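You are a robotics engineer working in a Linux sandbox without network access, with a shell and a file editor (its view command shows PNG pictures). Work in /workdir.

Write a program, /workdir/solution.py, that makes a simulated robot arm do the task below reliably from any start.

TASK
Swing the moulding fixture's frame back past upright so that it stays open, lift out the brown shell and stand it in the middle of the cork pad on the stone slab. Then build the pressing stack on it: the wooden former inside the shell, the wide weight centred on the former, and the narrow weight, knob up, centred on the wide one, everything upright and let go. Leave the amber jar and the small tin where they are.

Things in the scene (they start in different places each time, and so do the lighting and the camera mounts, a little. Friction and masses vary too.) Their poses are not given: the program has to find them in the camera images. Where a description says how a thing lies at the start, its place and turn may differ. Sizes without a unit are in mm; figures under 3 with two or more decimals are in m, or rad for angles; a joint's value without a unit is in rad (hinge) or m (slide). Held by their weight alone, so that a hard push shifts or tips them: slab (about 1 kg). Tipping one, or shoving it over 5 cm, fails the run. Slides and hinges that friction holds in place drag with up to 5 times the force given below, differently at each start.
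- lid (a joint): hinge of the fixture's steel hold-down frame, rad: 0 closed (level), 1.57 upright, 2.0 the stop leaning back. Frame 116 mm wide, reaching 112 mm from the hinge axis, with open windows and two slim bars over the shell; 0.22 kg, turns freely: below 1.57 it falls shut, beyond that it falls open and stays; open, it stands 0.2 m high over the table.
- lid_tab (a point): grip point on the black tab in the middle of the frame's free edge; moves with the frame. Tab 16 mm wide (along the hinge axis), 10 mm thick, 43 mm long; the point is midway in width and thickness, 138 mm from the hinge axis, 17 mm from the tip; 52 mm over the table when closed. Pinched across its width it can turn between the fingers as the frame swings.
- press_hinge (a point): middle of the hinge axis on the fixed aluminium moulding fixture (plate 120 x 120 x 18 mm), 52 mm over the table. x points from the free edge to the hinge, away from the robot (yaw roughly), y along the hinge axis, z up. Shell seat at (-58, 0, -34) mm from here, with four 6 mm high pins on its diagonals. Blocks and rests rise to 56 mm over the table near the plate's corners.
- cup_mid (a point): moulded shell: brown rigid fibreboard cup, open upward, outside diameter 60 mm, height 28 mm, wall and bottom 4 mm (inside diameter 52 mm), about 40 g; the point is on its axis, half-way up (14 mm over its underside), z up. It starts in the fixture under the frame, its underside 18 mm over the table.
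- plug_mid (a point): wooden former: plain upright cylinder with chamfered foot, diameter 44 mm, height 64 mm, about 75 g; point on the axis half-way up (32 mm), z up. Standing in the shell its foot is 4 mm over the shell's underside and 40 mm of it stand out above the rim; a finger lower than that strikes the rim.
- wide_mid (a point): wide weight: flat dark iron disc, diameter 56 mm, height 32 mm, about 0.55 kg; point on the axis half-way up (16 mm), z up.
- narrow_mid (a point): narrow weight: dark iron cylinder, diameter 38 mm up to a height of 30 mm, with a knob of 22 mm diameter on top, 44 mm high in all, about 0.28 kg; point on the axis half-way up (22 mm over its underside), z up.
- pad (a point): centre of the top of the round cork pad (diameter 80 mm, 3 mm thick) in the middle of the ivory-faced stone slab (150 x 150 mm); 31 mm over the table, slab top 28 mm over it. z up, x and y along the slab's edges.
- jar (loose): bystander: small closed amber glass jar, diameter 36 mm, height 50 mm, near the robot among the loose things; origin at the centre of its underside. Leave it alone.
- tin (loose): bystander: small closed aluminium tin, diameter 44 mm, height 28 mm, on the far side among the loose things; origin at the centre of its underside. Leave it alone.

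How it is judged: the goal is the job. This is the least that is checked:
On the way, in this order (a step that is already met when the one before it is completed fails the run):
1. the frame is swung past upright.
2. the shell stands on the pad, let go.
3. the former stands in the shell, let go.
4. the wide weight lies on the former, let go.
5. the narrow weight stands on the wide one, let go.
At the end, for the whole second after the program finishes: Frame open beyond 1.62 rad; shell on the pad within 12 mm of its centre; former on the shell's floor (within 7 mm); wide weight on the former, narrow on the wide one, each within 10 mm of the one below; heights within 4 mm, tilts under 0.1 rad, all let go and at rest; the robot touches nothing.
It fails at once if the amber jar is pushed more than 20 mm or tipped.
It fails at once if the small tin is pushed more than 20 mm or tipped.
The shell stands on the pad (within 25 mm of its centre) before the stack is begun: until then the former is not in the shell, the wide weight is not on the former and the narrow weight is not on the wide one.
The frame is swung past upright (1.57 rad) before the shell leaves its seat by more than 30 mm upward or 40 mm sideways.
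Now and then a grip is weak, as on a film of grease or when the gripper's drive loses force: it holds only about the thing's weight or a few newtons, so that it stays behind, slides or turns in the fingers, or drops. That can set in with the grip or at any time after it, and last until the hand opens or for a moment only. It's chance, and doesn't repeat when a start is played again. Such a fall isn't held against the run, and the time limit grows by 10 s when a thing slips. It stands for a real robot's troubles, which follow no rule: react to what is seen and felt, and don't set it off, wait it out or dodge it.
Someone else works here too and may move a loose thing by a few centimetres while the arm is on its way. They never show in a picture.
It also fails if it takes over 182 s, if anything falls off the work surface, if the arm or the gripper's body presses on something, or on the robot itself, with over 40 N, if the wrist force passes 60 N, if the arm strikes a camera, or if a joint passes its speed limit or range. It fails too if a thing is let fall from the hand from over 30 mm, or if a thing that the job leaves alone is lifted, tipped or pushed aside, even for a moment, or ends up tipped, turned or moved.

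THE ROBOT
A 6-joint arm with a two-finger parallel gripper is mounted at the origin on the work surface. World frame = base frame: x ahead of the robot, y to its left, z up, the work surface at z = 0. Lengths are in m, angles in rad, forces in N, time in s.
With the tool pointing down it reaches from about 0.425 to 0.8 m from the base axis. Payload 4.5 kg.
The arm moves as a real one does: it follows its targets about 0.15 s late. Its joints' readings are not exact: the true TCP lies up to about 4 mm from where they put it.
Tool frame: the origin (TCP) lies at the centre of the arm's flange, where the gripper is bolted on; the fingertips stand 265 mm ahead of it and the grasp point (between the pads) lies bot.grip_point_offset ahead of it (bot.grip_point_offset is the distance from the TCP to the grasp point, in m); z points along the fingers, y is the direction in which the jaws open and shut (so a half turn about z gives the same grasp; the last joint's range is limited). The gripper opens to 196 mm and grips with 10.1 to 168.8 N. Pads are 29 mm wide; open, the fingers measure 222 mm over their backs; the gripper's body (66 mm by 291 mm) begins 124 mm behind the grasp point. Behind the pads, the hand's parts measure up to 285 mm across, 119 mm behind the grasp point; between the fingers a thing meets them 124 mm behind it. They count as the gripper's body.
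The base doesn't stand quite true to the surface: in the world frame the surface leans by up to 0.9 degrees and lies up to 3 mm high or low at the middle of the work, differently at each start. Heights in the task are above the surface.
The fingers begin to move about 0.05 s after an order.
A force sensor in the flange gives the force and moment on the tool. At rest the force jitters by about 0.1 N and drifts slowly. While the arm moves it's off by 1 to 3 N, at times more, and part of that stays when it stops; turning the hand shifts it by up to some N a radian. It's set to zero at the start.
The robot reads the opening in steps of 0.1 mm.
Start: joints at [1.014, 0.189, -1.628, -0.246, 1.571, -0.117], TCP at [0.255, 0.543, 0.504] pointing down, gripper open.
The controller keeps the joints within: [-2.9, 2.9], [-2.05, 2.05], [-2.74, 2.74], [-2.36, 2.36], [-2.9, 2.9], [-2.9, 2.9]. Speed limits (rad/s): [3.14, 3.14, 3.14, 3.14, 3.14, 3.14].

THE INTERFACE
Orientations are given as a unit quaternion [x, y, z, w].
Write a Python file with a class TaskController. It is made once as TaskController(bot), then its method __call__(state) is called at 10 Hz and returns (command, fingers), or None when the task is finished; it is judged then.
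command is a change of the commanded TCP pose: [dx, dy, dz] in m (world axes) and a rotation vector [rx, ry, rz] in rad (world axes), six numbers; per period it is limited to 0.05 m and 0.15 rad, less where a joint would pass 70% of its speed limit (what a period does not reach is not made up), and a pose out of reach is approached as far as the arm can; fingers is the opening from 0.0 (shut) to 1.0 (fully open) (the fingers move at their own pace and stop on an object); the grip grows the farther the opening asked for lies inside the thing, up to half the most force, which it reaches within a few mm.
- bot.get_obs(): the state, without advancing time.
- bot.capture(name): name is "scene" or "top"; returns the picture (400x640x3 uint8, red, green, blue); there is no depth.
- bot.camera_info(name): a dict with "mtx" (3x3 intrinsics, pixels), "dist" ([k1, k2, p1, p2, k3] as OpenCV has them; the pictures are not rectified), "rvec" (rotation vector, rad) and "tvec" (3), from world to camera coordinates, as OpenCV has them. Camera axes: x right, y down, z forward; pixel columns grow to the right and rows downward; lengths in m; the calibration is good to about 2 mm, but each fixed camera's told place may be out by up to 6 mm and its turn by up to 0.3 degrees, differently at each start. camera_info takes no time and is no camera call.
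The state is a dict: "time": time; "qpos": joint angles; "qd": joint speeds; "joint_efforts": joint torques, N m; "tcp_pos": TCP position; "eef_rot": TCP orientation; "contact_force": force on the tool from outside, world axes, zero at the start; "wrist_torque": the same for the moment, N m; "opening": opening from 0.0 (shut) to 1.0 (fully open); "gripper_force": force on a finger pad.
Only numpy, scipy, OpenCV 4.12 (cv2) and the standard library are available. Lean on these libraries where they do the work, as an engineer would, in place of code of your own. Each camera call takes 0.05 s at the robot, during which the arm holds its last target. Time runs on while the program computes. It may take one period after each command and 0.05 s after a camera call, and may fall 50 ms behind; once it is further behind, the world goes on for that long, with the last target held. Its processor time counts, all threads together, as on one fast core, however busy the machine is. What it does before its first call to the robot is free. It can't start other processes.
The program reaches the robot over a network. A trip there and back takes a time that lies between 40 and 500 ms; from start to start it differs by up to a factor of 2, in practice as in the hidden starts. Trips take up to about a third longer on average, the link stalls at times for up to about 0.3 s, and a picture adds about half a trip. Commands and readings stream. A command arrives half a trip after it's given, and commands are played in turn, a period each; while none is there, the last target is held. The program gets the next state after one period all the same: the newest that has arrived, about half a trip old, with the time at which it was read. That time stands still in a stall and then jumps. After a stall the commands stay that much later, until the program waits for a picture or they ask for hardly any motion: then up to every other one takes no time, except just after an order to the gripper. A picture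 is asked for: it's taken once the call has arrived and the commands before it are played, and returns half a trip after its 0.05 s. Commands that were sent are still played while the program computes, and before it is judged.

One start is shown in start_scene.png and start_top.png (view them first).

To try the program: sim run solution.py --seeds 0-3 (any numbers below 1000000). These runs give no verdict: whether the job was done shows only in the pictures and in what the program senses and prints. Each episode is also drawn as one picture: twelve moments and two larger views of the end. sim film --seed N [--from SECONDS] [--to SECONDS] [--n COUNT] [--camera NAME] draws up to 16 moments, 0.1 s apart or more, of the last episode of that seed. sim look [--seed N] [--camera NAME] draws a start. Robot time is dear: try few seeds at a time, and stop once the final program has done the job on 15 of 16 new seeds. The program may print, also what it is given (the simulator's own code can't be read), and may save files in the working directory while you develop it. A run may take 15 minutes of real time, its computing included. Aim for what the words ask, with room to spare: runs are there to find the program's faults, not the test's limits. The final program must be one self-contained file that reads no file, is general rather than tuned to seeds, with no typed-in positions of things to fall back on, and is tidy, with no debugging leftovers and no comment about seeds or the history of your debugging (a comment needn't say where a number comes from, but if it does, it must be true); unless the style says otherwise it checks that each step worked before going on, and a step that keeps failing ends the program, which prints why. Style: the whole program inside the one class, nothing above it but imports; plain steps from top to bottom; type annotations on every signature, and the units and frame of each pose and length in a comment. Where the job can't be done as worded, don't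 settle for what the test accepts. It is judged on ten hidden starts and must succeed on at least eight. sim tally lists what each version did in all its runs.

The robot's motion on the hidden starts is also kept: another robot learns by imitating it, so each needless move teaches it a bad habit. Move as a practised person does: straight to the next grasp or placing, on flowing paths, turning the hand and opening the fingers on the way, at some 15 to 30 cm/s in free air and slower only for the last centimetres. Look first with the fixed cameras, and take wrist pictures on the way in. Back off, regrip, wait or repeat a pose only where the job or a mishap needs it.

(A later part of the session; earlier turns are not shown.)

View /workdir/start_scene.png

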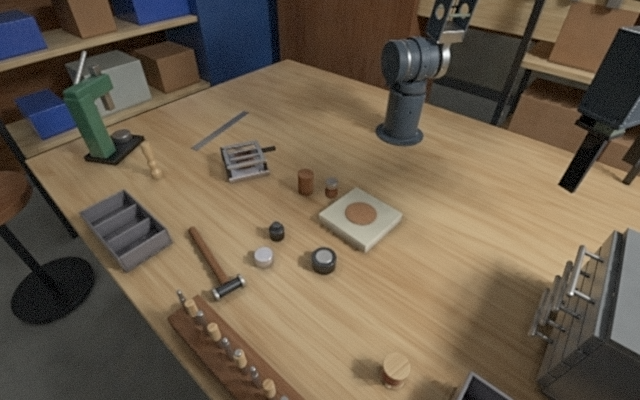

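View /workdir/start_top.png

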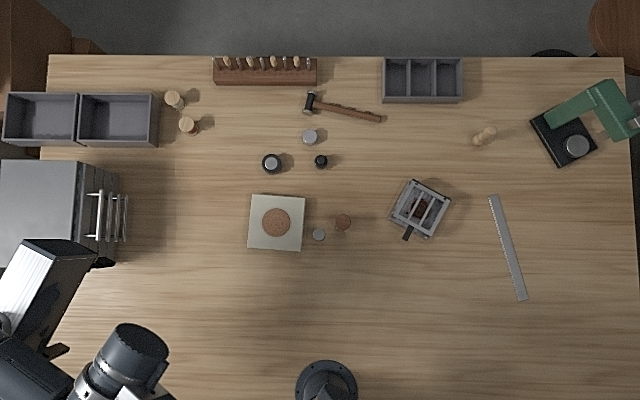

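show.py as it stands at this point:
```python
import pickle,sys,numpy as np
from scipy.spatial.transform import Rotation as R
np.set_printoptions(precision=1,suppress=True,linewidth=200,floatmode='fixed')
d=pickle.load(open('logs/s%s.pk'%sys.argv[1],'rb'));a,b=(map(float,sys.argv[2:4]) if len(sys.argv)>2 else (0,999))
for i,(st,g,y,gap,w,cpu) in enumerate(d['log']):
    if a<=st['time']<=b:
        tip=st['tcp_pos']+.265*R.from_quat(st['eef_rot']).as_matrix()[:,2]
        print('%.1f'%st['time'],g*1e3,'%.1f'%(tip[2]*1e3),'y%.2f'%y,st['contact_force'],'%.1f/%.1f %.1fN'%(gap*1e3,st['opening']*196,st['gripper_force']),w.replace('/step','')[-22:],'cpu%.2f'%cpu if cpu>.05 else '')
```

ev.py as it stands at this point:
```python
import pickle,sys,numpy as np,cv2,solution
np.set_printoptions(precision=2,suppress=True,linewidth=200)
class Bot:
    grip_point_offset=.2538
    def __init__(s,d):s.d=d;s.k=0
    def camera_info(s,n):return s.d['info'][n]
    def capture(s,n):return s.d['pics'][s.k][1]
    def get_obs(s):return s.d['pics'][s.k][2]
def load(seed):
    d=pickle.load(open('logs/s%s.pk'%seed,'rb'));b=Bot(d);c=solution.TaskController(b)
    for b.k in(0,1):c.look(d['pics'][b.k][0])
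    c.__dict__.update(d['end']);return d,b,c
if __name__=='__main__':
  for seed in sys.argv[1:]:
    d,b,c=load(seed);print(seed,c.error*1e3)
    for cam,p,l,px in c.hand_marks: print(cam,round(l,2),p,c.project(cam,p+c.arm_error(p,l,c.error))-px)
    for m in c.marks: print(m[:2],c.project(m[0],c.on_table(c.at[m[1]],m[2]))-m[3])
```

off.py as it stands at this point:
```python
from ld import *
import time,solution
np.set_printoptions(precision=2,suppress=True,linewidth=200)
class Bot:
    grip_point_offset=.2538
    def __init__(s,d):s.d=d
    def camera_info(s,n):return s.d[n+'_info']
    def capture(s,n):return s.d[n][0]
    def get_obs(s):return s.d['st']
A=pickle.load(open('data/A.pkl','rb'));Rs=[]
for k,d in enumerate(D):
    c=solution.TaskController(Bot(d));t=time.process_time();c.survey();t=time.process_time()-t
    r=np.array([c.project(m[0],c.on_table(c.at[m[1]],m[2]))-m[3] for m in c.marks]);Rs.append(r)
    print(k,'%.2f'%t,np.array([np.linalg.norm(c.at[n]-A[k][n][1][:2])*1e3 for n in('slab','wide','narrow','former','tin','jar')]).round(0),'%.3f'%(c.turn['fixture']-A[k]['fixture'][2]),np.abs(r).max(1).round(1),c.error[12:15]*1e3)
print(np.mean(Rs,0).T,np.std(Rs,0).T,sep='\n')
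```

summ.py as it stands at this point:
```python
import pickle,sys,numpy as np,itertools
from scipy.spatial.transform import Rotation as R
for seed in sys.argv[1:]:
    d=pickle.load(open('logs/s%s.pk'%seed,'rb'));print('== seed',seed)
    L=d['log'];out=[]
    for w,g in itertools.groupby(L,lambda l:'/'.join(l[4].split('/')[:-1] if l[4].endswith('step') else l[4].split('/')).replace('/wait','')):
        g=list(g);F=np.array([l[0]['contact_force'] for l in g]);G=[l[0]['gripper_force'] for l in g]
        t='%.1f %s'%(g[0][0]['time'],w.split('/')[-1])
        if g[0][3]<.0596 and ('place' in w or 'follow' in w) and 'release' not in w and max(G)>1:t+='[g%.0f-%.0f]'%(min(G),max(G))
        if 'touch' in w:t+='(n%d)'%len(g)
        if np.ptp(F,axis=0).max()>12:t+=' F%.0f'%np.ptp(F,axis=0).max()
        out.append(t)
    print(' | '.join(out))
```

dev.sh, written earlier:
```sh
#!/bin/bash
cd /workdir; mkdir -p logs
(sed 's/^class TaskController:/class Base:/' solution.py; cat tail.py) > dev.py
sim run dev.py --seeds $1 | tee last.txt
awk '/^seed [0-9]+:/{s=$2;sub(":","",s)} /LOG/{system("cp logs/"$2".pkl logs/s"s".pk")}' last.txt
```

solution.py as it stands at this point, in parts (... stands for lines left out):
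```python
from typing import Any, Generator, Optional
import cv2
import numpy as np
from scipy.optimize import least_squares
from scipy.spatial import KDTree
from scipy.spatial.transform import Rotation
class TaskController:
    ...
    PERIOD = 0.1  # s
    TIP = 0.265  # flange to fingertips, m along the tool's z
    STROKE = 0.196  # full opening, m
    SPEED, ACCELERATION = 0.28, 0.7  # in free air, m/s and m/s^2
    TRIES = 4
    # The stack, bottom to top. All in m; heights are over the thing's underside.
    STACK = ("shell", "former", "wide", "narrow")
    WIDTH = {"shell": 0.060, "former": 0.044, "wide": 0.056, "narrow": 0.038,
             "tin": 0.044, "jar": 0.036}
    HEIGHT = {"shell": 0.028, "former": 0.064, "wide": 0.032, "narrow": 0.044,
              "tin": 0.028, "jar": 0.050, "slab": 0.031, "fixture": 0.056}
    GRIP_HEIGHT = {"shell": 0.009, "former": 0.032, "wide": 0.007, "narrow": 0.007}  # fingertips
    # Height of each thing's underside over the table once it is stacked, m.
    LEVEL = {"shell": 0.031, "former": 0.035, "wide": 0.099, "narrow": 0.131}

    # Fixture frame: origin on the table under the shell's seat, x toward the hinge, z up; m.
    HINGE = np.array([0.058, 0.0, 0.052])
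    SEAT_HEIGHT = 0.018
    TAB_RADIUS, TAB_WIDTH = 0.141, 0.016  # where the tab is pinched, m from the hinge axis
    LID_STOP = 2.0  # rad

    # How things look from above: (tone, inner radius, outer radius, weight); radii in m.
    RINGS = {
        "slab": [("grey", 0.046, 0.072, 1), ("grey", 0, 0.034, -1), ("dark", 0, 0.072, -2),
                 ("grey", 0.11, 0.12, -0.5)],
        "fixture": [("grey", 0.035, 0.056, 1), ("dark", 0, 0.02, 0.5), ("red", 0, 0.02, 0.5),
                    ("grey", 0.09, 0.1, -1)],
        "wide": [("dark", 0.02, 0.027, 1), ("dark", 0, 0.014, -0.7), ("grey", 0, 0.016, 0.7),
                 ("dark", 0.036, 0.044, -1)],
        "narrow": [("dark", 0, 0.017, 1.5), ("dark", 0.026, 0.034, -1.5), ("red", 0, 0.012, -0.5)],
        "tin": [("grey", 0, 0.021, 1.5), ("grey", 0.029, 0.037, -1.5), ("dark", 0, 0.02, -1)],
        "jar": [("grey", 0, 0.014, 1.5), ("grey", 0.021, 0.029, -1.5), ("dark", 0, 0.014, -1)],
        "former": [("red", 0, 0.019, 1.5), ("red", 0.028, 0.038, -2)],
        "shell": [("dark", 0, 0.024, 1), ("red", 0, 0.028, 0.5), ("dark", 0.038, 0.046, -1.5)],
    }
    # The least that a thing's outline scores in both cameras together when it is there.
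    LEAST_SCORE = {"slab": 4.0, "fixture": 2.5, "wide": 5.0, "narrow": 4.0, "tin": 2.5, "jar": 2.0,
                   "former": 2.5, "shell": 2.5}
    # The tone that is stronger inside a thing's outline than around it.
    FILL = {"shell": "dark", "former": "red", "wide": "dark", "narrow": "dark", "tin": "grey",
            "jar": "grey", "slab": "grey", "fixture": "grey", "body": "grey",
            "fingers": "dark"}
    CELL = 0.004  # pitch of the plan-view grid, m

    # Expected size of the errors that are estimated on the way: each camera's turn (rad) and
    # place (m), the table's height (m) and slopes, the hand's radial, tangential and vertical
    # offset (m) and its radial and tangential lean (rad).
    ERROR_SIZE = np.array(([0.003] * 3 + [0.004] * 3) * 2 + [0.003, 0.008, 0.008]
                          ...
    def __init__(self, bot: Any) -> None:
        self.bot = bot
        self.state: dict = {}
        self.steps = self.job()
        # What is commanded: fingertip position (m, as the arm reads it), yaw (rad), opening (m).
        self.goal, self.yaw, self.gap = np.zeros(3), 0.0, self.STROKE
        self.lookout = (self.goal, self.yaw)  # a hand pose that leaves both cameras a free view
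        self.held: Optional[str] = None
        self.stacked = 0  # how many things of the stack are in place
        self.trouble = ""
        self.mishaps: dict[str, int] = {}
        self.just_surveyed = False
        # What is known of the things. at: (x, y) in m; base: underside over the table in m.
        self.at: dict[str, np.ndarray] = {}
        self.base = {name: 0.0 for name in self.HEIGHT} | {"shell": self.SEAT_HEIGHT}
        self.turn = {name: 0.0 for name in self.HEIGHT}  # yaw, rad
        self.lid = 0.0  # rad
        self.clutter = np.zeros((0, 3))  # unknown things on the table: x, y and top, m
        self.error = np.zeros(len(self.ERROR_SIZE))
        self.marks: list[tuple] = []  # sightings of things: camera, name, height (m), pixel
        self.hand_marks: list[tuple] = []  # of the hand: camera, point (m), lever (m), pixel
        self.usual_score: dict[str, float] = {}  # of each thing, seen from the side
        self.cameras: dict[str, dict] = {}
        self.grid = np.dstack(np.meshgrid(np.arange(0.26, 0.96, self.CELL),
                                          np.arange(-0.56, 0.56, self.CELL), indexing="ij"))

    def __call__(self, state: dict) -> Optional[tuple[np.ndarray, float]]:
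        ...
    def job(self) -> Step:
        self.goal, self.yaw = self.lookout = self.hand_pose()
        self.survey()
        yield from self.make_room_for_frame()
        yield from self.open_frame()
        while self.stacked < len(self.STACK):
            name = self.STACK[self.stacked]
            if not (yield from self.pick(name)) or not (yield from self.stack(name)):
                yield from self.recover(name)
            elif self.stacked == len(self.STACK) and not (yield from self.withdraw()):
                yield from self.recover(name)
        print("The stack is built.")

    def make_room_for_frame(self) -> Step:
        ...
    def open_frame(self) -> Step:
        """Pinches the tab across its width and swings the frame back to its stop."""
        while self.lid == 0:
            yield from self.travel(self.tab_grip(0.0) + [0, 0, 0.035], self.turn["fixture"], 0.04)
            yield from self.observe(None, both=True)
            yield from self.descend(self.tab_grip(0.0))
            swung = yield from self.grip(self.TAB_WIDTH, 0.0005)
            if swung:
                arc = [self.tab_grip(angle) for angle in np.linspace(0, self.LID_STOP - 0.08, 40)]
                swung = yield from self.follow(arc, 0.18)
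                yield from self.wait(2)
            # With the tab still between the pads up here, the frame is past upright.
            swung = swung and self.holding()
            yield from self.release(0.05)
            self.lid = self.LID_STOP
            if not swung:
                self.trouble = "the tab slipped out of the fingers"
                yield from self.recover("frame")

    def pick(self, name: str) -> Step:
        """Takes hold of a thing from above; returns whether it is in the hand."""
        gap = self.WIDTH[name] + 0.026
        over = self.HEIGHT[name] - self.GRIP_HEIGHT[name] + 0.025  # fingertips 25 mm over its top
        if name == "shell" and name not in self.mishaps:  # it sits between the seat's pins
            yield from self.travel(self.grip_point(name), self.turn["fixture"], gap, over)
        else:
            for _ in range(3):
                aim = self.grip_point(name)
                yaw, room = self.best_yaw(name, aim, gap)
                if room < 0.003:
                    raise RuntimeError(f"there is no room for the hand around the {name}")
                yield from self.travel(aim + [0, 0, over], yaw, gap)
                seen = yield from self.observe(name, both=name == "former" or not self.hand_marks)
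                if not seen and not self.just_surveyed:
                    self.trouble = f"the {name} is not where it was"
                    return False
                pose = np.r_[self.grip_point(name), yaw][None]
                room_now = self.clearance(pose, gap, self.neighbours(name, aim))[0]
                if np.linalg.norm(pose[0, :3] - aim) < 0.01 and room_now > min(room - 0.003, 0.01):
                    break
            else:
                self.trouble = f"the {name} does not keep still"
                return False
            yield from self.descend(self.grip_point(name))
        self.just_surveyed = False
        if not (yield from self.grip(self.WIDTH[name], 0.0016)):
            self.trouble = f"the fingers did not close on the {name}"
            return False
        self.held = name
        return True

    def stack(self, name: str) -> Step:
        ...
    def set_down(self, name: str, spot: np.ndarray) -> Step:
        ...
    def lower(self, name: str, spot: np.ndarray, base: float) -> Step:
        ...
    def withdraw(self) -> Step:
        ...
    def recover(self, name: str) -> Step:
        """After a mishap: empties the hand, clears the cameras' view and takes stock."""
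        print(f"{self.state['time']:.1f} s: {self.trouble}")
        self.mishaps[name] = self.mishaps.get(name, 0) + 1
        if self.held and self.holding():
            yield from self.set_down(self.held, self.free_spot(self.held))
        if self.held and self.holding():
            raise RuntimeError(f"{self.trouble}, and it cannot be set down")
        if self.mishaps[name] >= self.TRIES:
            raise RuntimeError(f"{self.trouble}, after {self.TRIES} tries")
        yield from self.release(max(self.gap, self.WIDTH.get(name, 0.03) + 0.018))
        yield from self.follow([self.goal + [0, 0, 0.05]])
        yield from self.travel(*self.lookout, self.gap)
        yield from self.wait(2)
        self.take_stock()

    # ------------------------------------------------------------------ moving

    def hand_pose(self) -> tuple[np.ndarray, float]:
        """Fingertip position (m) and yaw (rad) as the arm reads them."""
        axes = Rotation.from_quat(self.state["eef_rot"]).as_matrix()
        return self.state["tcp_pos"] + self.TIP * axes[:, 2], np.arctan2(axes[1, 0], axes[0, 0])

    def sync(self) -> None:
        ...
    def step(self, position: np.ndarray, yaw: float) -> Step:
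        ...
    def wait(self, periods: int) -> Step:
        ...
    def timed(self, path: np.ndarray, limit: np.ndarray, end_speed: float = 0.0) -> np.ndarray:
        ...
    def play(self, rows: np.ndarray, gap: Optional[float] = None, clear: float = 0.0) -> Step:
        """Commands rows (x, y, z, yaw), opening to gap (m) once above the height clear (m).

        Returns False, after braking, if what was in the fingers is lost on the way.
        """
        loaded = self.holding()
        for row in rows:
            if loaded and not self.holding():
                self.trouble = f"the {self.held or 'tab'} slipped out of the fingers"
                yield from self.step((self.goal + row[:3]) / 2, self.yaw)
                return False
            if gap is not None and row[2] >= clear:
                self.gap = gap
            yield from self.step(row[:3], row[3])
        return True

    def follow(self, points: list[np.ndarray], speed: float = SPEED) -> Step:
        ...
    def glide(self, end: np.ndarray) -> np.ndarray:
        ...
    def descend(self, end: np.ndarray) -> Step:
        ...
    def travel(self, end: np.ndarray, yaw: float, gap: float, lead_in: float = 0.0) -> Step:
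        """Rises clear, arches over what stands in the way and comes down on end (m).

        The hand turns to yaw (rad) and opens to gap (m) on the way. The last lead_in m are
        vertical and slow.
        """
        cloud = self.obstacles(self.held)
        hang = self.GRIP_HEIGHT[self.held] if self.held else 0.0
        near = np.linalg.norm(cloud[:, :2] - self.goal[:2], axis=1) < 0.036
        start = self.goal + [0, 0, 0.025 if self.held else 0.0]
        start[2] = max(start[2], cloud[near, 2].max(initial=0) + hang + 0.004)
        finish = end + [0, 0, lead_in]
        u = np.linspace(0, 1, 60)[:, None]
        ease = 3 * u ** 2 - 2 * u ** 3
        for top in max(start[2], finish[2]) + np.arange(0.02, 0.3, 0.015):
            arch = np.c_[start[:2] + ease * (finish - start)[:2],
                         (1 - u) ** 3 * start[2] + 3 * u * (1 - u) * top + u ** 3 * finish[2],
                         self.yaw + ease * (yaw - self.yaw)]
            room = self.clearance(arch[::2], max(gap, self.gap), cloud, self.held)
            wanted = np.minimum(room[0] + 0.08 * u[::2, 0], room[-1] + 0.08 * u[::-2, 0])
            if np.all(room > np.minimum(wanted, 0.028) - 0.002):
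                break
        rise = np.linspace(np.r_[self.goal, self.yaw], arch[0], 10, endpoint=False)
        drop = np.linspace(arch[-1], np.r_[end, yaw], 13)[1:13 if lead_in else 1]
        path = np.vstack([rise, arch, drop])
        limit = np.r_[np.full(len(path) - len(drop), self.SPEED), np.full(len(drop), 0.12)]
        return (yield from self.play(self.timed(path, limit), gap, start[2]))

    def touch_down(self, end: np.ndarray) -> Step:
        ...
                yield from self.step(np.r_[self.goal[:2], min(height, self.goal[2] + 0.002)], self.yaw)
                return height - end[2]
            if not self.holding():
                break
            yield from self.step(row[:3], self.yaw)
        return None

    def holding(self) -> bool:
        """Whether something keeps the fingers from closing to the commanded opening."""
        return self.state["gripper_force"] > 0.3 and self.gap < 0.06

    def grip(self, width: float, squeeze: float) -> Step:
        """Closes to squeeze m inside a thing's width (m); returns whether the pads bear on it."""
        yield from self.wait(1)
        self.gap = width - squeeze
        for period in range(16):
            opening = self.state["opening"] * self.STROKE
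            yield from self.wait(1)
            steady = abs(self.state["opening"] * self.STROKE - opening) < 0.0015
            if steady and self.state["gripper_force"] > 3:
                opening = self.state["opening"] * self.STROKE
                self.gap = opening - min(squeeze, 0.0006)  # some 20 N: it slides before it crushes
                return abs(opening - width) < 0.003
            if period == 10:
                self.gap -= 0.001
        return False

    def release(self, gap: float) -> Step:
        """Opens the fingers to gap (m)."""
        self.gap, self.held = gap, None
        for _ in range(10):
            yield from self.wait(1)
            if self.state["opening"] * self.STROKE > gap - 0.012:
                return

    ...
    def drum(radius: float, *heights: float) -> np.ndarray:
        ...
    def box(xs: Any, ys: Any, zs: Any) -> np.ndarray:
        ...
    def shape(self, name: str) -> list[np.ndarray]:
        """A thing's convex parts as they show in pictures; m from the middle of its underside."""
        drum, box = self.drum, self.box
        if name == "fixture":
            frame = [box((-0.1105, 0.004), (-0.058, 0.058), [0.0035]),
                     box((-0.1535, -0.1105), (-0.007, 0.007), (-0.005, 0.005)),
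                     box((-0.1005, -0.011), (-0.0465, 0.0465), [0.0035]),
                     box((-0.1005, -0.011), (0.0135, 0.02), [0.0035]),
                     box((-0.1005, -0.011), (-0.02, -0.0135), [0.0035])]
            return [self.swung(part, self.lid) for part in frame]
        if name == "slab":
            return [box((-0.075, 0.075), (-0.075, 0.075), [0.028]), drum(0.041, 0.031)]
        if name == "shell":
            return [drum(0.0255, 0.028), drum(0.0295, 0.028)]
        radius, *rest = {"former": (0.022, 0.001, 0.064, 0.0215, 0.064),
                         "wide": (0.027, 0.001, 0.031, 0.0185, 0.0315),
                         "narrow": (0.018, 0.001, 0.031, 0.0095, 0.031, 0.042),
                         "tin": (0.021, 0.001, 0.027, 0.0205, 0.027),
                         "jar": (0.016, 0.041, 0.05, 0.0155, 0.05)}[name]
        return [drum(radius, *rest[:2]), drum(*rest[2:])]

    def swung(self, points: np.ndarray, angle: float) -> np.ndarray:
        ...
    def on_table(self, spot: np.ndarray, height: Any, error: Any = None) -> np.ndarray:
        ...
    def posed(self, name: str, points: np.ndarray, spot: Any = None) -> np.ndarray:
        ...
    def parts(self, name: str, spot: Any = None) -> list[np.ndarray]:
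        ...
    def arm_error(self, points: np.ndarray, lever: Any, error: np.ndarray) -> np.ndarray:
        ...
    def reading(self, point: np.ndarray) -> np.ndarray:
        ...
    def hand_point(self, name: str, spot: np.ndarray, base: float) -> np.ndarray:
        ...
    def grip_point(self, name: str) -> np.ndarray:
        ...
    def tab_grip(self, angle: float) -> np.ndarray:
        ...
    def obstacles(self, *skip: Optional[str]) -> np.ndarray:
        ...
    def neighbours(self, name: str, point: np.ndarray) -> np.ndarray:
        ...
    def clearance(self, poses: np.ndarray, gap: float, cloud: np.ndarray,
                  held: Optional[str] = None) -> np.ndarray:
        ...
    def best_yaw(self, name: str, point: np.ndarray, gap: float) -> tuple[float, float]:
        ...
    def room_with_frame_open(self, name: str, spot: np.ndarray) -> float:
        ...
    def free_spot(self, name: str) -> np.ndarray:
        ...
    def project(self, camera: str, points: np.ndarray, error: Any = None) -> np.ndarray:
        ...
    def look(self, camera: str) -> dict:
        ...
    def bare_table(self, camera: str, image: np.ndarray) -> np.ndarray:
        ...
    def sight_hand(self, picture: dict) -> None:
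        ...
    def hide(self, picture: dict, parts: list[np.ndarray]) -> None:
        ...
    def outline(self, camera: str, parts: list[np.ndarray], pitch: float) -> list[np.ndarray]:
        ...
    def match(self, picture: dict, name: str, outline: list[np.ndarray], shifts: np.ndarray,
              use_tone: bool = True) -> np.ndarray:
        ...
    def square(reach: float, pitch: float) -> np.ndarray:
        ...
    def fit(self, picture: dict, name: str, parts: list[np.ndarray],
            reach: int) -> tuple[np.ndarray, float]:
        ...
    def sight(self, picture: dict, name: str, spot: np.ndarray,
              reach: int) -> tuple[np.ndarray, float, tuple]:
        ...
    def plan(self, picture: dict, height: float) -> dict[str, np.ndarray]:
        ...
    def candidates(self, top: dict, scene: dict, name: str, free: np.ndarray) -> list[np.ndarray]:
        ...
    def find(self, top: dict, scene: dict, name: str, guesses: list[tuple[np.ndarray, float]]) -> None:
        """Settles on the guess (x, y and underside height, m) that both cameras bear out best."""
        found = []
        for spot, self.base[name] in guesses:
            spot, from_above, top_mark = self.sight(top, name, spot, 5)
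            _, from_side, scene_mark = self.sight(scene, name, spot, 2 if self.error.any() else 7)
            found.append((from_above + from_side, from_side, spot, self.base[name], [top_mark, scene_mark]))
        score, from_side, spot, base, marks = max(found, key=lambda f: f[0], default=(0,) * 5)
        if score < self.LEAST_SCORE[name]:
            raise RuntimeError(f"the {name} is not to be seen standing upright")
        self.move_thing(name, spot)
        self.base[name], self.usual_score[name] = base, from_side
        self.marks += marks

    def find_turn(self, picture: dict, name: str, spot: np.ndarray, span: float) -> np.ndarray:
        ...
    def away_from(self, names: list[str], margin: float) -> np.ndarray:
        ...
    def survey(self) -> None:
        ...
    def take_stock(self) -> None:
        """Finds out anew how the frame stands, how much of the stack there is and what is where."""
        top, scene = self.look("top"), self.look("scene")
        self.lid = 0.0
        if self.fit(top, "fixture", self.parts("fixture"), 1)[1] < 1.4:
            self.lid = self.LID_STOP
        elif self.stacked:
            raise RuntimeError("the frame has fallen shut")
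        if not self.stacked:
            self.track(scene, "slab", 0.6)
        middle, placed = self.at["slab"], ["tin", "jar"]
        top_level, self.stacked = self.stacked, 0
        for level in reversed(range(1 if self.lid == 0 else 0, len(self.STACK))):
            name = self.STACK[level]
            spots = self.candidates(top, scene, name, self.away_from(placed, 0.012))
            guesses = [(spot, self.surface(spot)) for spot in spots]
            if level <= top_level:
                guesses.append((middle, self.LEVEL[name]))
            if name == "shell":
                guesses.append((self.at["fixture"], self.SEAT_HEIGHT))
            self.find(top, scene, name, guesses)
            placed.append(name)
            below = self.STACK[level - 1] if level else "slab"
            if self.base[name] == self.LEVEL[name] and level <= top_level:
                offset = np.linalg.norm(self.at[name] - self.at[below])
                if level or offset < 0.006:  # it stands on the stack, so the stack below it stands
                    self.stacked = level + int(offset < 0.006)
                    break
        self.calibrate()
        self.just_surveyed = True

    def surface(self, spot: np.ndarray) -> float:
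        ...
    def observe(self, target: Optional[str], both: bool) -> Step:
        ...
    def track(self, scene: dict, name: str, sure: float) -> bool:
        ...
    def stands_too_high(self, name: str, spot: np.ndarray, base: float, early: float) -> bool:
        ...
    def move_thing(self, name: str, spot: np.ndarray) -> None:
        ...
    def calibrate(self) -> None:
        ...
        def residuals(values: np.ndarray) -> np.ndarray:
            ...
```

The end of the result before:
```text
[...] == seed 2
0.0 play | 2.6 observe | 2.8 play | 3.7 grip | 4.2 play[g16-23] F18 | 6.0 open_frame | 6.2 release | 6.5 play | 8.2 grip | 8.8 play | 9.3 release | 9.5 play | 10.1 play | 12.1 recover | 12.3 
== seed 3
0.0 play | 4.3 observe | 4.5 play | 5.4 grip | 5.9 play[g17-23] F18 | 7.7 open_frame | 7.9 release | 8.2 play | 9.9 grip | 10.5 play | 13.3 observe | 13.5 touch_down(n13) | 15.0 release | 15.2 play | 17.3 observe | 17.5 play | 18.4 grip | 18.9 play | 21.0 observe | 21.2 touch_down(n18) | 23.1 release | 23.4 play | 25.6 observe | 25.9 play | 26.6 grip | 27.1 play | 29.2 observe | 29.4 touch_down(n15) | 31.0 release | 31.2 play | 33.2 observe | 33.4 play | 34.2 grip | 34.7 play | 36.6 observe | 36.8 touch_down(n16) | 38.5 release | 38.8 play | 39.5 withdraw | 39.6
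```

```bash
cd /workdir; python3 show.py 2 7.9 10; python3 show.py 1 18.8 21.6; python3 - <<'E'
from ev import *
d,b,c=load(2);print({k:(v*1e3).round(1) for k,v in c.at.items()},c.base,c.lid,c.stacked)
E
```

View /workdir/pics/film_43_2.png

```text
8.0 [411.9 306.7  32.9] 68.7 y-0.09 [-3.5 -1.9  0.5] 86.0/86.0 0.0N pick/travel/play 
8.1 [411.9 306.7  29.4] 56.1 y-0.09 [-2.8 -0.9  1.5] 86.0/86.0 0.0N pick/travel/play 
8.2 [411.9 306.7  29.4] 43.6 y-0.09 [-2.1 -2.8 -0.5] 86.0/86.0 0.0N pick/grip/wait 
8.3 [411.9 306.7  29.4] 35.5 y-0.09 [-2.8 -1.5 -1.3] 58.4/86.0 0.0N pick/grip/wait 
8.4 [411.9 306.7  29.4] 31.1 y-0.09 [-3.0 -1.8 -0.7] 58.4/86.0 0.0N pick/grip/wait 
8.5 [411.9 306.7  29.4] 29.9 y-0.09 [-1.3 -1.9 -0.1] 58.4/75.5 0.0N pick/grip/wait 
8.6 [411.9 306.7  29.4] 29.5 y-0.09 [-0.4 -6.9  1.1] 58.4/60.6 2.2N pick/grip/wait 
8.7 [411.9 306.7  29.4] 29.5 y-0.09 [-1.1 -7.9  3.4] 58.4/59.0 20.3N pick/grip/wait 
8.8 [411.9 306.7  32.9] 29.5 y-0.09 [-1.3 -7.9  3.2] 58.3/58.9 23.0N stack/travel/play 
8.9 [411.9 306.7  43.3] 29.4 y-0.09 [-2.7 -3.0  0.3] 58.3/58.7 0.5N stack/travel/play 
9.0 [411.9 306.1  60.0] 29.3 y-0.09 [-2.2 -2.4 -1.7] 58.3/58.4 0.3N stack/travel/play 
9.1 [412.8 297.2  76.5] 33.7 y-0.09 [-2.6 -2.2 -2.1] 58.3/58.4 0.6N stack/travel/play 
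9.2 [413.8 287.1  84.0] 44.8 y-0.09 [-2.0 -3.9 -2.2] 58.3/58.3 0.3N stack/travel/play 
9.3 [413.8 287.1  84.0] 60.1 y-0.09 [-2.2 -0.8 -1.0] 78.0/58.3 0.0N recover/release/wait 
9.4 [413.8 287.1  84.0] 73.1 y-0.09 [-2.1 -0.4  2.3] 78.0/58.3 0.0N recover/release/wait 
9.5 [413.8 287.1  86.9] 80.8 y-0.09 [-2.0 -2.9  2.0] 78.0/68.8 0.0N recover/follow/play 
9.6 [413.8 287.1  95.1] 82.9 y-0.09 [-2.8 -2.2  0.3] 78.0/77.1 0.0N recover/follow/play 
9.7 [413.8 287.1 109.0] 83.7 y-0.09 [-2.5 -1.3 -0.5] 78.0/77.9 0.0N recover/follow/play 
9.8 [413.8 287.1 122.9] 87.6 y-0.09 [-2.7 -2.0 -1.8] 78.0/78.0 0.0N recover/follow/play 
9.9 [413.8 287.1 131.2] 96.7 y-0.09 [-2.6 -1.7 -1.9] 78.0/78.0 0.0N recover/follow/play 
10.0 [413.8 287.1 134.0] 109.4 y-0.09 [-2.6 -3.0  0.8] 78.0/78.0 0.0N recover/follow/play 
18.8 [496.9 288.2 126.2] 121.2 y1.40 [ 1.1  0.4 -0.2] 42.7/43.5 28.9N stack/travel/play 
18.9 [483.9 308.7 124.7] 124.1 y1.40 [ 2.3  0.3 -0.6] 42.7/43.5 28.9N stack/travel/play 
19.0 [474.7 323.2 121.9] 125.7 y1.40 [ 0.9  1.9 -0.1] 42.7/43.5 28.9N stack/travel/play 
19.1 [469.5 331.4 118.1] 125.2 y1.40 [ 0.1  2.0 -1.2] 42.7/43.5 28.9N stack/travel/play 
19.2 [468.5 332.9 115.2] 124.1 y1.40 [1.2 2.7 0.1] 42.7/43.5 28.9N stack/travel/play 
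19.3 [468.5 332.9 115.2] 121.6 y1.40 [ 1.2  3.0 -0.2] 42.7/43.5 28.9N stack/observe/wait 
19.4 [468.5 332.9 115.2] 118.2 y1.40 [ 1.2  1.7 -1.2] 42.7/43.5 28.9N stack/observe/wait 
19.5 [468.9 332.1 112.0] 115.7 y1.40 [ 1.4  1.5 -0.8] 42.7/43.5 28.9N stack/lower/touch_down 
19.7 [468.7 332.5 104.5] 115.1 y1.40 [ 1.1  0.8 -0.2] 42.7/43.5 28.9N stack/lower/touch_down 
19.8 [468.6 332.8  96.8] 114.0 y1.40 [1.7 0.8 0.0] 42.7/43.5 28.9N stack/lower/touch_down 
19.9 [468.5 332.9  89.1] 109.2 y1.40 [1.8 1.5 0.5] 42.7/43.5 28.9N stack/lower/touch_down 
20.0 [468.5 332.9  82.0] 102.0 y1.40 [ 0.7  2.0 -0.3] 42.7/43.5 28.9N stack/lower/touch_down 
20.1 [468.5 332.9  76.9] 95.0 y1.40 [ 1.1  2.6 -0.1] 42.7/43.5 28.9N stack/lower/touch_down 
20.2 [468.5 332.9  73.5] 86.9 y1.40 [ 1.3  2.0 -1.0] 42.7/43.5 28.9N stack/lower/touch_down 
20.3 [468.5 332.9  71.2] 81.1 y1.40 [ 1.6  2.0 -1.6] 42.7/43.5 28.9N stack/lower/touch_down 
20.4 [468.5 332.9  69.6] 76.4 y1.40 [ 2.3  2.1 -1.8] 42.7/43.5 28.9N stack/lower/touch_down 
20.5 [468.5 332.9  68.6] 73.1 y1.40 [2.1 1.7 0.1] 42.7/43.5 28.9N stack/lower/touch_down 
20.6 [468.5 332.9  67.7] 70.7 y1.40 [ 1.5  1.1 -0.1] 42.7/43.5 28.9N stack/lower/touch_down 
20.7 [468.5 332.9  67.1] 69.4 y1.40 [1.3 1.1 0.5] 42.7/43.5 28.9N stack/lower/touch_down 
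20.8 [468.5 332.9  66.5] 68.2 y1.40 [ 1.4  1.0 -0.1] 42.7/43.5 28.9N stack/lower/touch_down 
20.9 [468.5 332.9  65.9] 67.5 y1.40 [0.5 1.3 2.7] 42.7/43.5 29.0N stack/lower/touch_down 
21.0 [468.5 332.9  67.5] 67.5 y1.40 [-0.1  0.7  6.9] 42.7/43.5 29.0N stack/lower/touch_down 
21.1 [468.5 332.9  67.5] 67.5 y1.40 [-0.5 -0.1  9.9] 62.0/43.5 29.1N ack/lower/release/wait 
21.2 [468.5 332.9  67.5] 67.5 y1.40 [0.0 0.3 9.4] 62.0/43.5 29.1N ack/lower/release/wait 
21.3 [468.5 332.9  70.8] 66.7 y1.40 [1.6 2.0 0.2] 62.0/56.4 0.0N pick/travel/play 
21.4 [468.5 332.9  80.5] 66.4 y1.40 [1.7 1.7 0.1] 62.0/61.4 0.0N pick/travel/play 
21.5 [468.5 332.9  95.1] 67.3 y1.40 [ 1.8  2.0 -1.2] 62.0/62.0 0.0N pick/travel/play 
{'slab': array([ 464.7, -224.3]), 'fixture': array([410.9, 306.2]), 'wide': array([455.7, -61.7]), 'narrow': array([ 618.5, -110.6]), 'tin': array([619.9,  56.6]), 'shell': array([410.9, 306.2]), 'jar': array([438.1, 107.7]), 'former': array([652.8, 134.7]), 'narrow 8': array([ 618.4, -111. ]), 'wide 9': array([455.6, -62. ]), 'former 10': array([652.7, 134.9])} {'shell': 0.018, 'former': 0.0, 'wide': 0.0, 'narrow': 0.0, 'tin': 0.0, 'jar': 0.0, 'slab': 0.0, 'fixture': 0.0} 0.0 0
```

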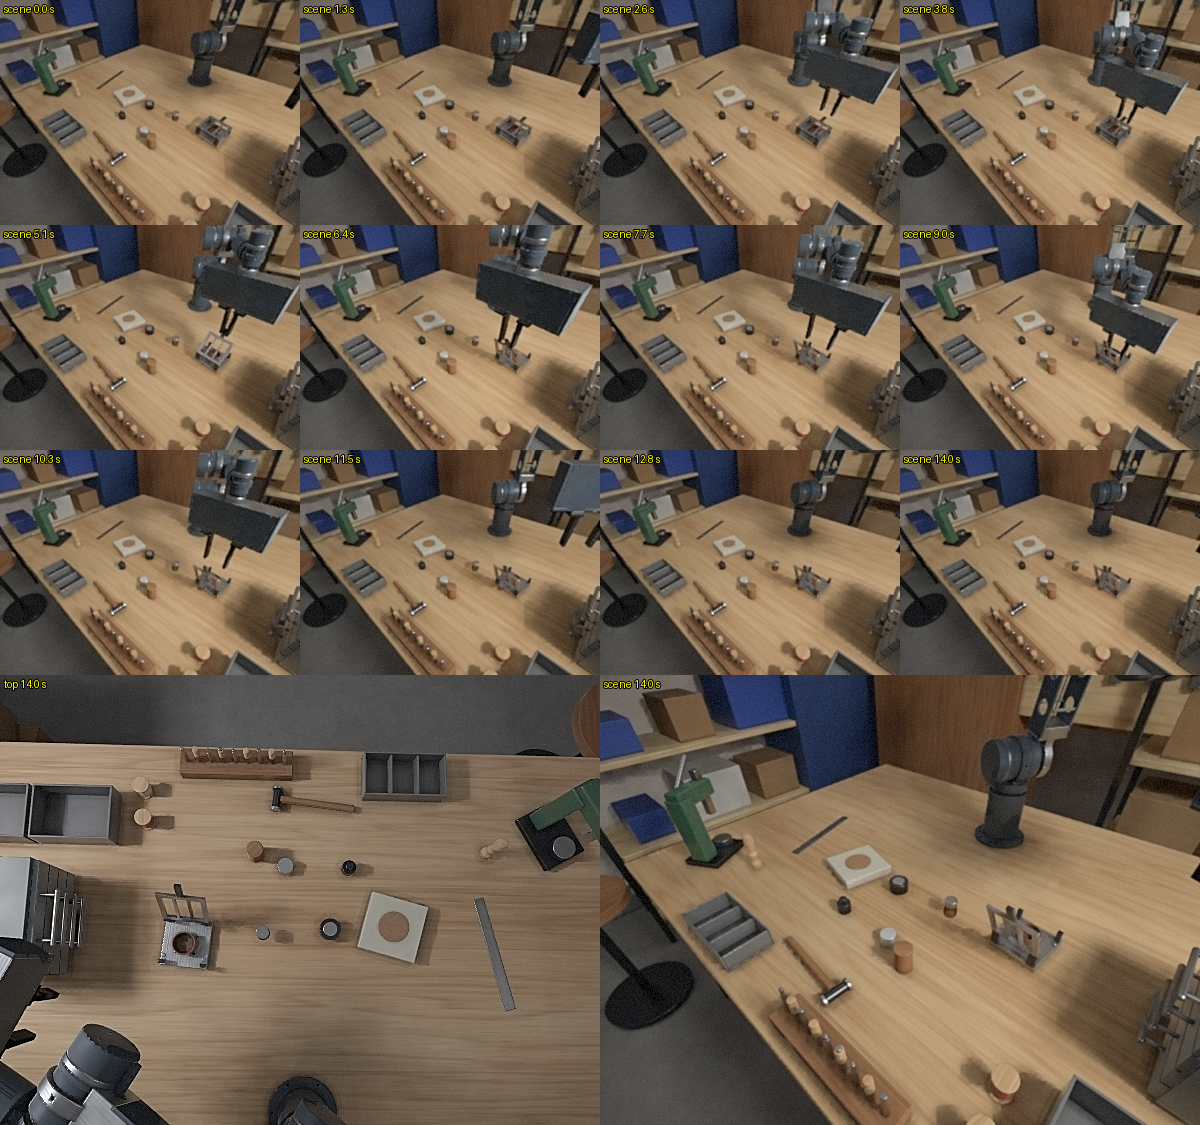

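```bash
cd /workdir; python3 - <<'E'
exec(open('ed.py').read())
between('    def holding(','    def release(','''    def holding(self) -> bool:
        """Whether something keeps the fingers from closing to the commanded opening."""
        apart = self.state["opening"] * self.STROKE - self.gap > 0.00025
        return self.held is not None and (apart or self.state["gripper_force"] > 1)

    def grip(self, name: str) -> Step:
        """Closes the fingers on a thing; returns whether the pads bear on it at its width."""
        yield from self.wait(1)
        self.gap = self.GRIP_OPENING[name]
        for _ in range(15):
            yield from self.wait(1)
            excess = self.state["opening"] * self.STROKE - self.gap
            if excess < 0.003 and self.state["gripper_force"] > 10:
                self.held = name
                return True
        self.trouble = f"the fingers got no firm hold of the {name}"
        return False

''')
rep('''    # Height of each thing's underside''','''    # Openings that grip with some 20 N (the faceted shell: across its flats), m.
    GRIP_OPENING = {"tab": 0.0155, "shell": 0.0577, "former": 0.0429, "wide": 0.0548, "narrow": 0.0369}
    # Height of each thing's underside''')
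rep('TAB_RADIUS, TAB_WIDTH = 0.141, 0.016 ','TAB_RADIUS = 0.141 ')
rep('self.grip(self.TAB_WIDTH, 0.0005)','self.grip("tab")')
rep('''        if not (yield from self.grip(self.WIDTH[name], 0.0016)):
            self.trouble = f"the fingers did not close on the {name}"
            return False
        self.held = name
        return True
''','''        return (yield from self.grip(name))
''')
rep('''        loaded = self.holding()
        for row in rows:
            if loaded and not self.holding():
                self.trouble = f"the {self.held or 'tab'} slipped out of the fingers"
''','''        for row in rows:
            if self.held and not self.holding():
                self.trouble = f"the {self.held} slipped out of the fingers"
                self.lost_at = self.hand_pose()[0]
''')
rep('''        self.trouble = ""
''','''        self.trouble = ""
        self.lost_at: Optional[np.ndarray] = None  # where the hand was when a grip failed, m
''')
rep('''        self.trouble = f"the fingers got no firm hold of the {name}"
''','''        self.trouble = f"the fingers got no firm hold of the {name}"
        if 0.00025 < excess < 0.003:  # it is there, but the grip is weak
            self.lost_at = self.hand_pose()[0]
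''')
between('        if self.held and self.holding():\n            yield','    # ------------------------------------------------------------------ moving','''        if self.holding():
            yield from self.set_down(name, self.free_spot(name))
        if self.holding():
            raise RuntimeError(f"{self.trouble}, and it cannot be set down")
        if self.mishaps[name] >= self.TRIES:
            raise RuntimeError(f"{self.trouble}, after {self.TRIES} tries")
        yield from self.release(max(self.gap, self.WIDTH.get(name, 0.02) + 0.026))
        lost_at, self.lost_at = self.lost_at, None
        if lost_at is not None and name in self.STACK and self.mishaps[name] == 1:
            if np.all(np.abs(lost_at - self.grip_point(name)) < [0.012, 0.012, 0.05]):
                return  # it stayed behind where it stood
        yield from self.travel(*self.lookout, self.gap)
        yield from self.wait(2)
        self.take_stock()

''')
rep('''        """After a mishap: empties the hand, clears the cameras' view and takes stock."""''','''        """After a mishap: empties the hand and, if need be, steps aside to take stock."""''')
rep('''if name == "shell" and name not in self.mishaps:  # it sits between the seat's pins''','''if np.linalg.norm(self.at[name] - self.at["fixture"]) < 0.005:  # between the seat's pins''')
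rep('''        start = self.goal + [0, 0, 0.025 if self.held else 0.0]
''','''        start = self.goal + [0, 0, 0.025 if self.held else 0.005]
''')
rep('''        self.lid = 0.0
        if self.fit(top, "fixture", self.parts("fixture"), 1)[1] < 1.4:
            self.lid = self.LID_STOP
        elif self.stacked:
            raise RuntimeError("the frame has fallen shut")
''','''        tab_scores = {}
        for self.lid in (0.0, self.LID_STOP):
            tab_scores[self.lid] = self.fit(top, "tab", self.parts("fixture")[1:2], 1)[1]
        self.lid = max(tab_scores, key=tab_scores.get)
''')
rep('"fingers": "dark"}','"fingers": "dark", "tab": "dark"}')
rep('''            found.append((from_above + from_side, from_side, spot, self.base[name], [top_mark, scene_mark]))
''','''            marks = [top_mark, scene_mark] if from_side > 1.2 else [top_mark]
            found.append((from_above + from_side, from_side, spot, self.base[name], marks))
''')
rep('''        while self.stacked < len(self.STACK):
            name = self.STACK[self.stacked]
''','''        while self.stacked < len(self.STACK):
            yield from self.open_frame()
            name = self.STACK[self.stacked]
''')
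rep('''        yield from self.make_room_for_frame()
        yield from self.open_frame()
''','''        yield from self.make_room_for_frame()
''')
rep('''        """Pinches the tab across its width and swings the frame back to its stop."""''','''        """While the frame is shut: pinches the tab and swings the frame back to its stop."""''')
save()
E
cat > dj.py <<'E'
exec(open('off.py').read().split('A=pickle')[0])
CS=[]
for d in D[::2]:
    c=solution.TaskController(Bot(d));c.survey();at=c.at;c.at={};P=[c.look('top'),c.look('scene')];c.at=at
    c.marks=[m for m in c.marks if m[1]!='jar'];c.calibrate();CS.append((c,P))
    t=[]
    for c.lid in(0,2.):t.append(c.fit(P[0],'tab',c.parts('fixture')[1:2],1)[1])
    c.lid=0;print(np.round(t,1),end='')
def sc(a):
    r=[]
    for c,P in CS:
        parts=[c.drum(a[0],a[1],a[2]),c.drum(a[3],0.001,a[4])]
        sp=c.sight(P[0],'jar',c.at['jar'],1)[0];W=[c.posed('jar',q,sp) for q in parts]
        r.append(c.match(P[1],'jar',c.outline('scene',W,1.5),c.square(.25,.25),False).max())
    return np.mean(r)
a=np.array([16,41,50,17.5,25.]);best=sc(a/1e3)
for st in(2,2,1,1,1,.5):
  for i in range(5):
    for dd in(st,-st):
        b=a.copy();b[i]+=dd;s=sc(b/1e3)
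        if s>best:a,best=b,s;break
print(a,best)
import ev
for s in '0 2 3 4 6'.split():
  d,b,c=ev.load(s)
  for b.k in range(6,len(d['pics'])):
    if d['pics'][b.k][0]=='top' or s=='2' and 0:
        p=c.look('top');t=[]
        for c.lid in(0,2.):t.append(c.fit(p,'tab',c.parts('fixture')[1:2],1)[1])
        print(np.round(t,1),end='')
d,b,c=ev.load('2');b.k=4;p=c.look('top')
for c.lid in(0,2.):print(c.fit(p,'tab',c.parts('fixture')[1:2],1)[1])
E
python3 dj.py
```

```text
[4.3 0.1][5.9 0.1][5.3 0.1][4.9 0.2][6.1 0.1][5.5 0.7][4.1 0.7][4.2 0.1][4.  0.3][3.9 0.1][3.7 0.1][5.8 0. ][5.7 0.1][3.7 0.5][6.  0.1][3.6 0.1][15.  45.  49.5 17.  17.5] 1.8466369
[0.4 5.4][0.4 5.5][0.4 5.5][0.4 5.4][-0.   5.6][-0.1  4. ][-0.1  4. ][0.1 3.9][-0.1  3.9][0.1 4.5][0.1 4.6][0.1 4.5][0.1 4.5]0.25432247
5.3339386
```

```bash
cd /workdir; python3 - <<'E'
exec(open('ed.py').read())
rep('(0.016, 0.041, 0.05, 0.0155, 0.05)','(0.015, 0.045, 0.0495, 0.017, 0.001, 0.0175)')
save()
E
python3 off.py | tail -4; ./dev.sh 2 | grep -v drawn;  ./dev.sh 7-13 | grep -v drawn; python3 summ.py 7
```

```text
[[-0.07  0.   -0.07 -0.08  0.02 -0.    0.11  0.03  0.04  0.07  0.08  0.05 -0.12 -0.06]
 [-0.07 -0.11  0.07  0.03  0.02  0.03  0.07  0.18 -0.12 -0.05  0.02  0.11  0.   -0.16]]
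[[0.12 0.09 0.14 0.73 0.1  0.08 0.09 0.09 0.14 0.09 0.16 0.18 0.17 0.14]
 [0.09 0.14 0.15 0.73 0.09 0.13 0.09 0.15 0.15 0.17 0.14 0.21 0.15 0.32]]
seed 2: ran (71.27 s, 0.64 s of it while the program computed)
  peaks (forces smoothed over 0.04 s; joint_speed as a share of its limit): {'wrist_N': 14.33, 'joint_speed': 0.34}; upsets: ['slab was moved 19 mm at 10.6 s']
  printed:
    LOG 518284
    35.4 s: the narrow is not seen on the stack
    46.8 s: the fingers got no firm hold of the narrow
    60.2 s: the narrow is not seen on the stack
    69.9 s: the narrow slipped out of the fingers
    Stopped: the narrow slipped out of the fingers, after 4 tries
1 run
seed 7: stopped at 11.27 s: the force at the wrist passed 60 N (11.27 s, 0.48 s of it while the program computed)
  peaks (forces smoothed over 0.04 s; joint_speed as a share of its limit): {'wrist_N': 61.17, 'joint_speed': 0.19}
  printed:
    LOG 747484
seed 8: ran (35.33 s, 0.46 s of it while the program computed)
  peaks (forces smoothed over 0.04 s; joint_speed as a share of its limit): {'wrist_N': 16.56, 'joint_speed': 0.31}; upsets: ['slab was moved 16 mm at 10.6 s']
  printed:
    LOG 494018
    The stack is built.
seed 9: ran (41.52 s, 0.68 s of it while the program computed)
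  peaks (forces smoothed over 0.04 s; joint_speed as a share of its limit): {'wrist_N': 12.72, 'joint_speed': 0.35}; upsets: ['slab was moved 22 mm at 13.0 s']
  printed:
    LOG 544548
    The stack is built.
seed 10: ran (45.18 s, 0.42 s of it while the program computed)
  peaks (forces smoothed over 0.04 s; joint_speed as a share of its limit): {'wrist_N': 29.51, 'joint_speed': 0.36}
  printed:
    LOG 302529
    9.6 s: the shell slipped out of the fingers
    39.4 s: the narrow is not seen on the stack
    The stack is built.
seed 11: ran (39.52 s, 0.36 s of it while the program computed)
  peaks (forces smoothed over 0.04 s; joint_speed as a share of its limit): {'wrist_N': 15.34, 'joint_speed': 0.3}
  printed:
    LOG 242787
    The stack is built.
seed 12: ran (43.92 s, 0.26 s of it while the program computed)
  peaks (forces smoothed over 0.04 s; joint_speed as a share of its limit): {'wrist_N': 12.21, 'joint_speed': 0.36}
  printed:
    LOG 737320
    10.7 s: the shell slipped out of the fingers
    The stack is built.
seed 13: ran (42.46 s, 0.53 s of it while the program computed)
  peaks (forces smoothed over 0.04 s; joint_speed as a share of its limit): {'wrist_N': 14.31, 'joint_speed': 0.35}; upsets: ['slab was moved 32 mm at 11.6 s']
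  printed:
    LOG 596137
    33.6 s: the narrow slipped out of the fingers
    The stack is built.
7 run
== seed 7
0.0 play | 4.4 observe | 4.6 play | 5.6 grip | 6.1 play | 7.2 touch_down(n14) | 8.6 release | 8.8 play | 10.4 observe F26 | 10.6 play[g84-85] F12
```

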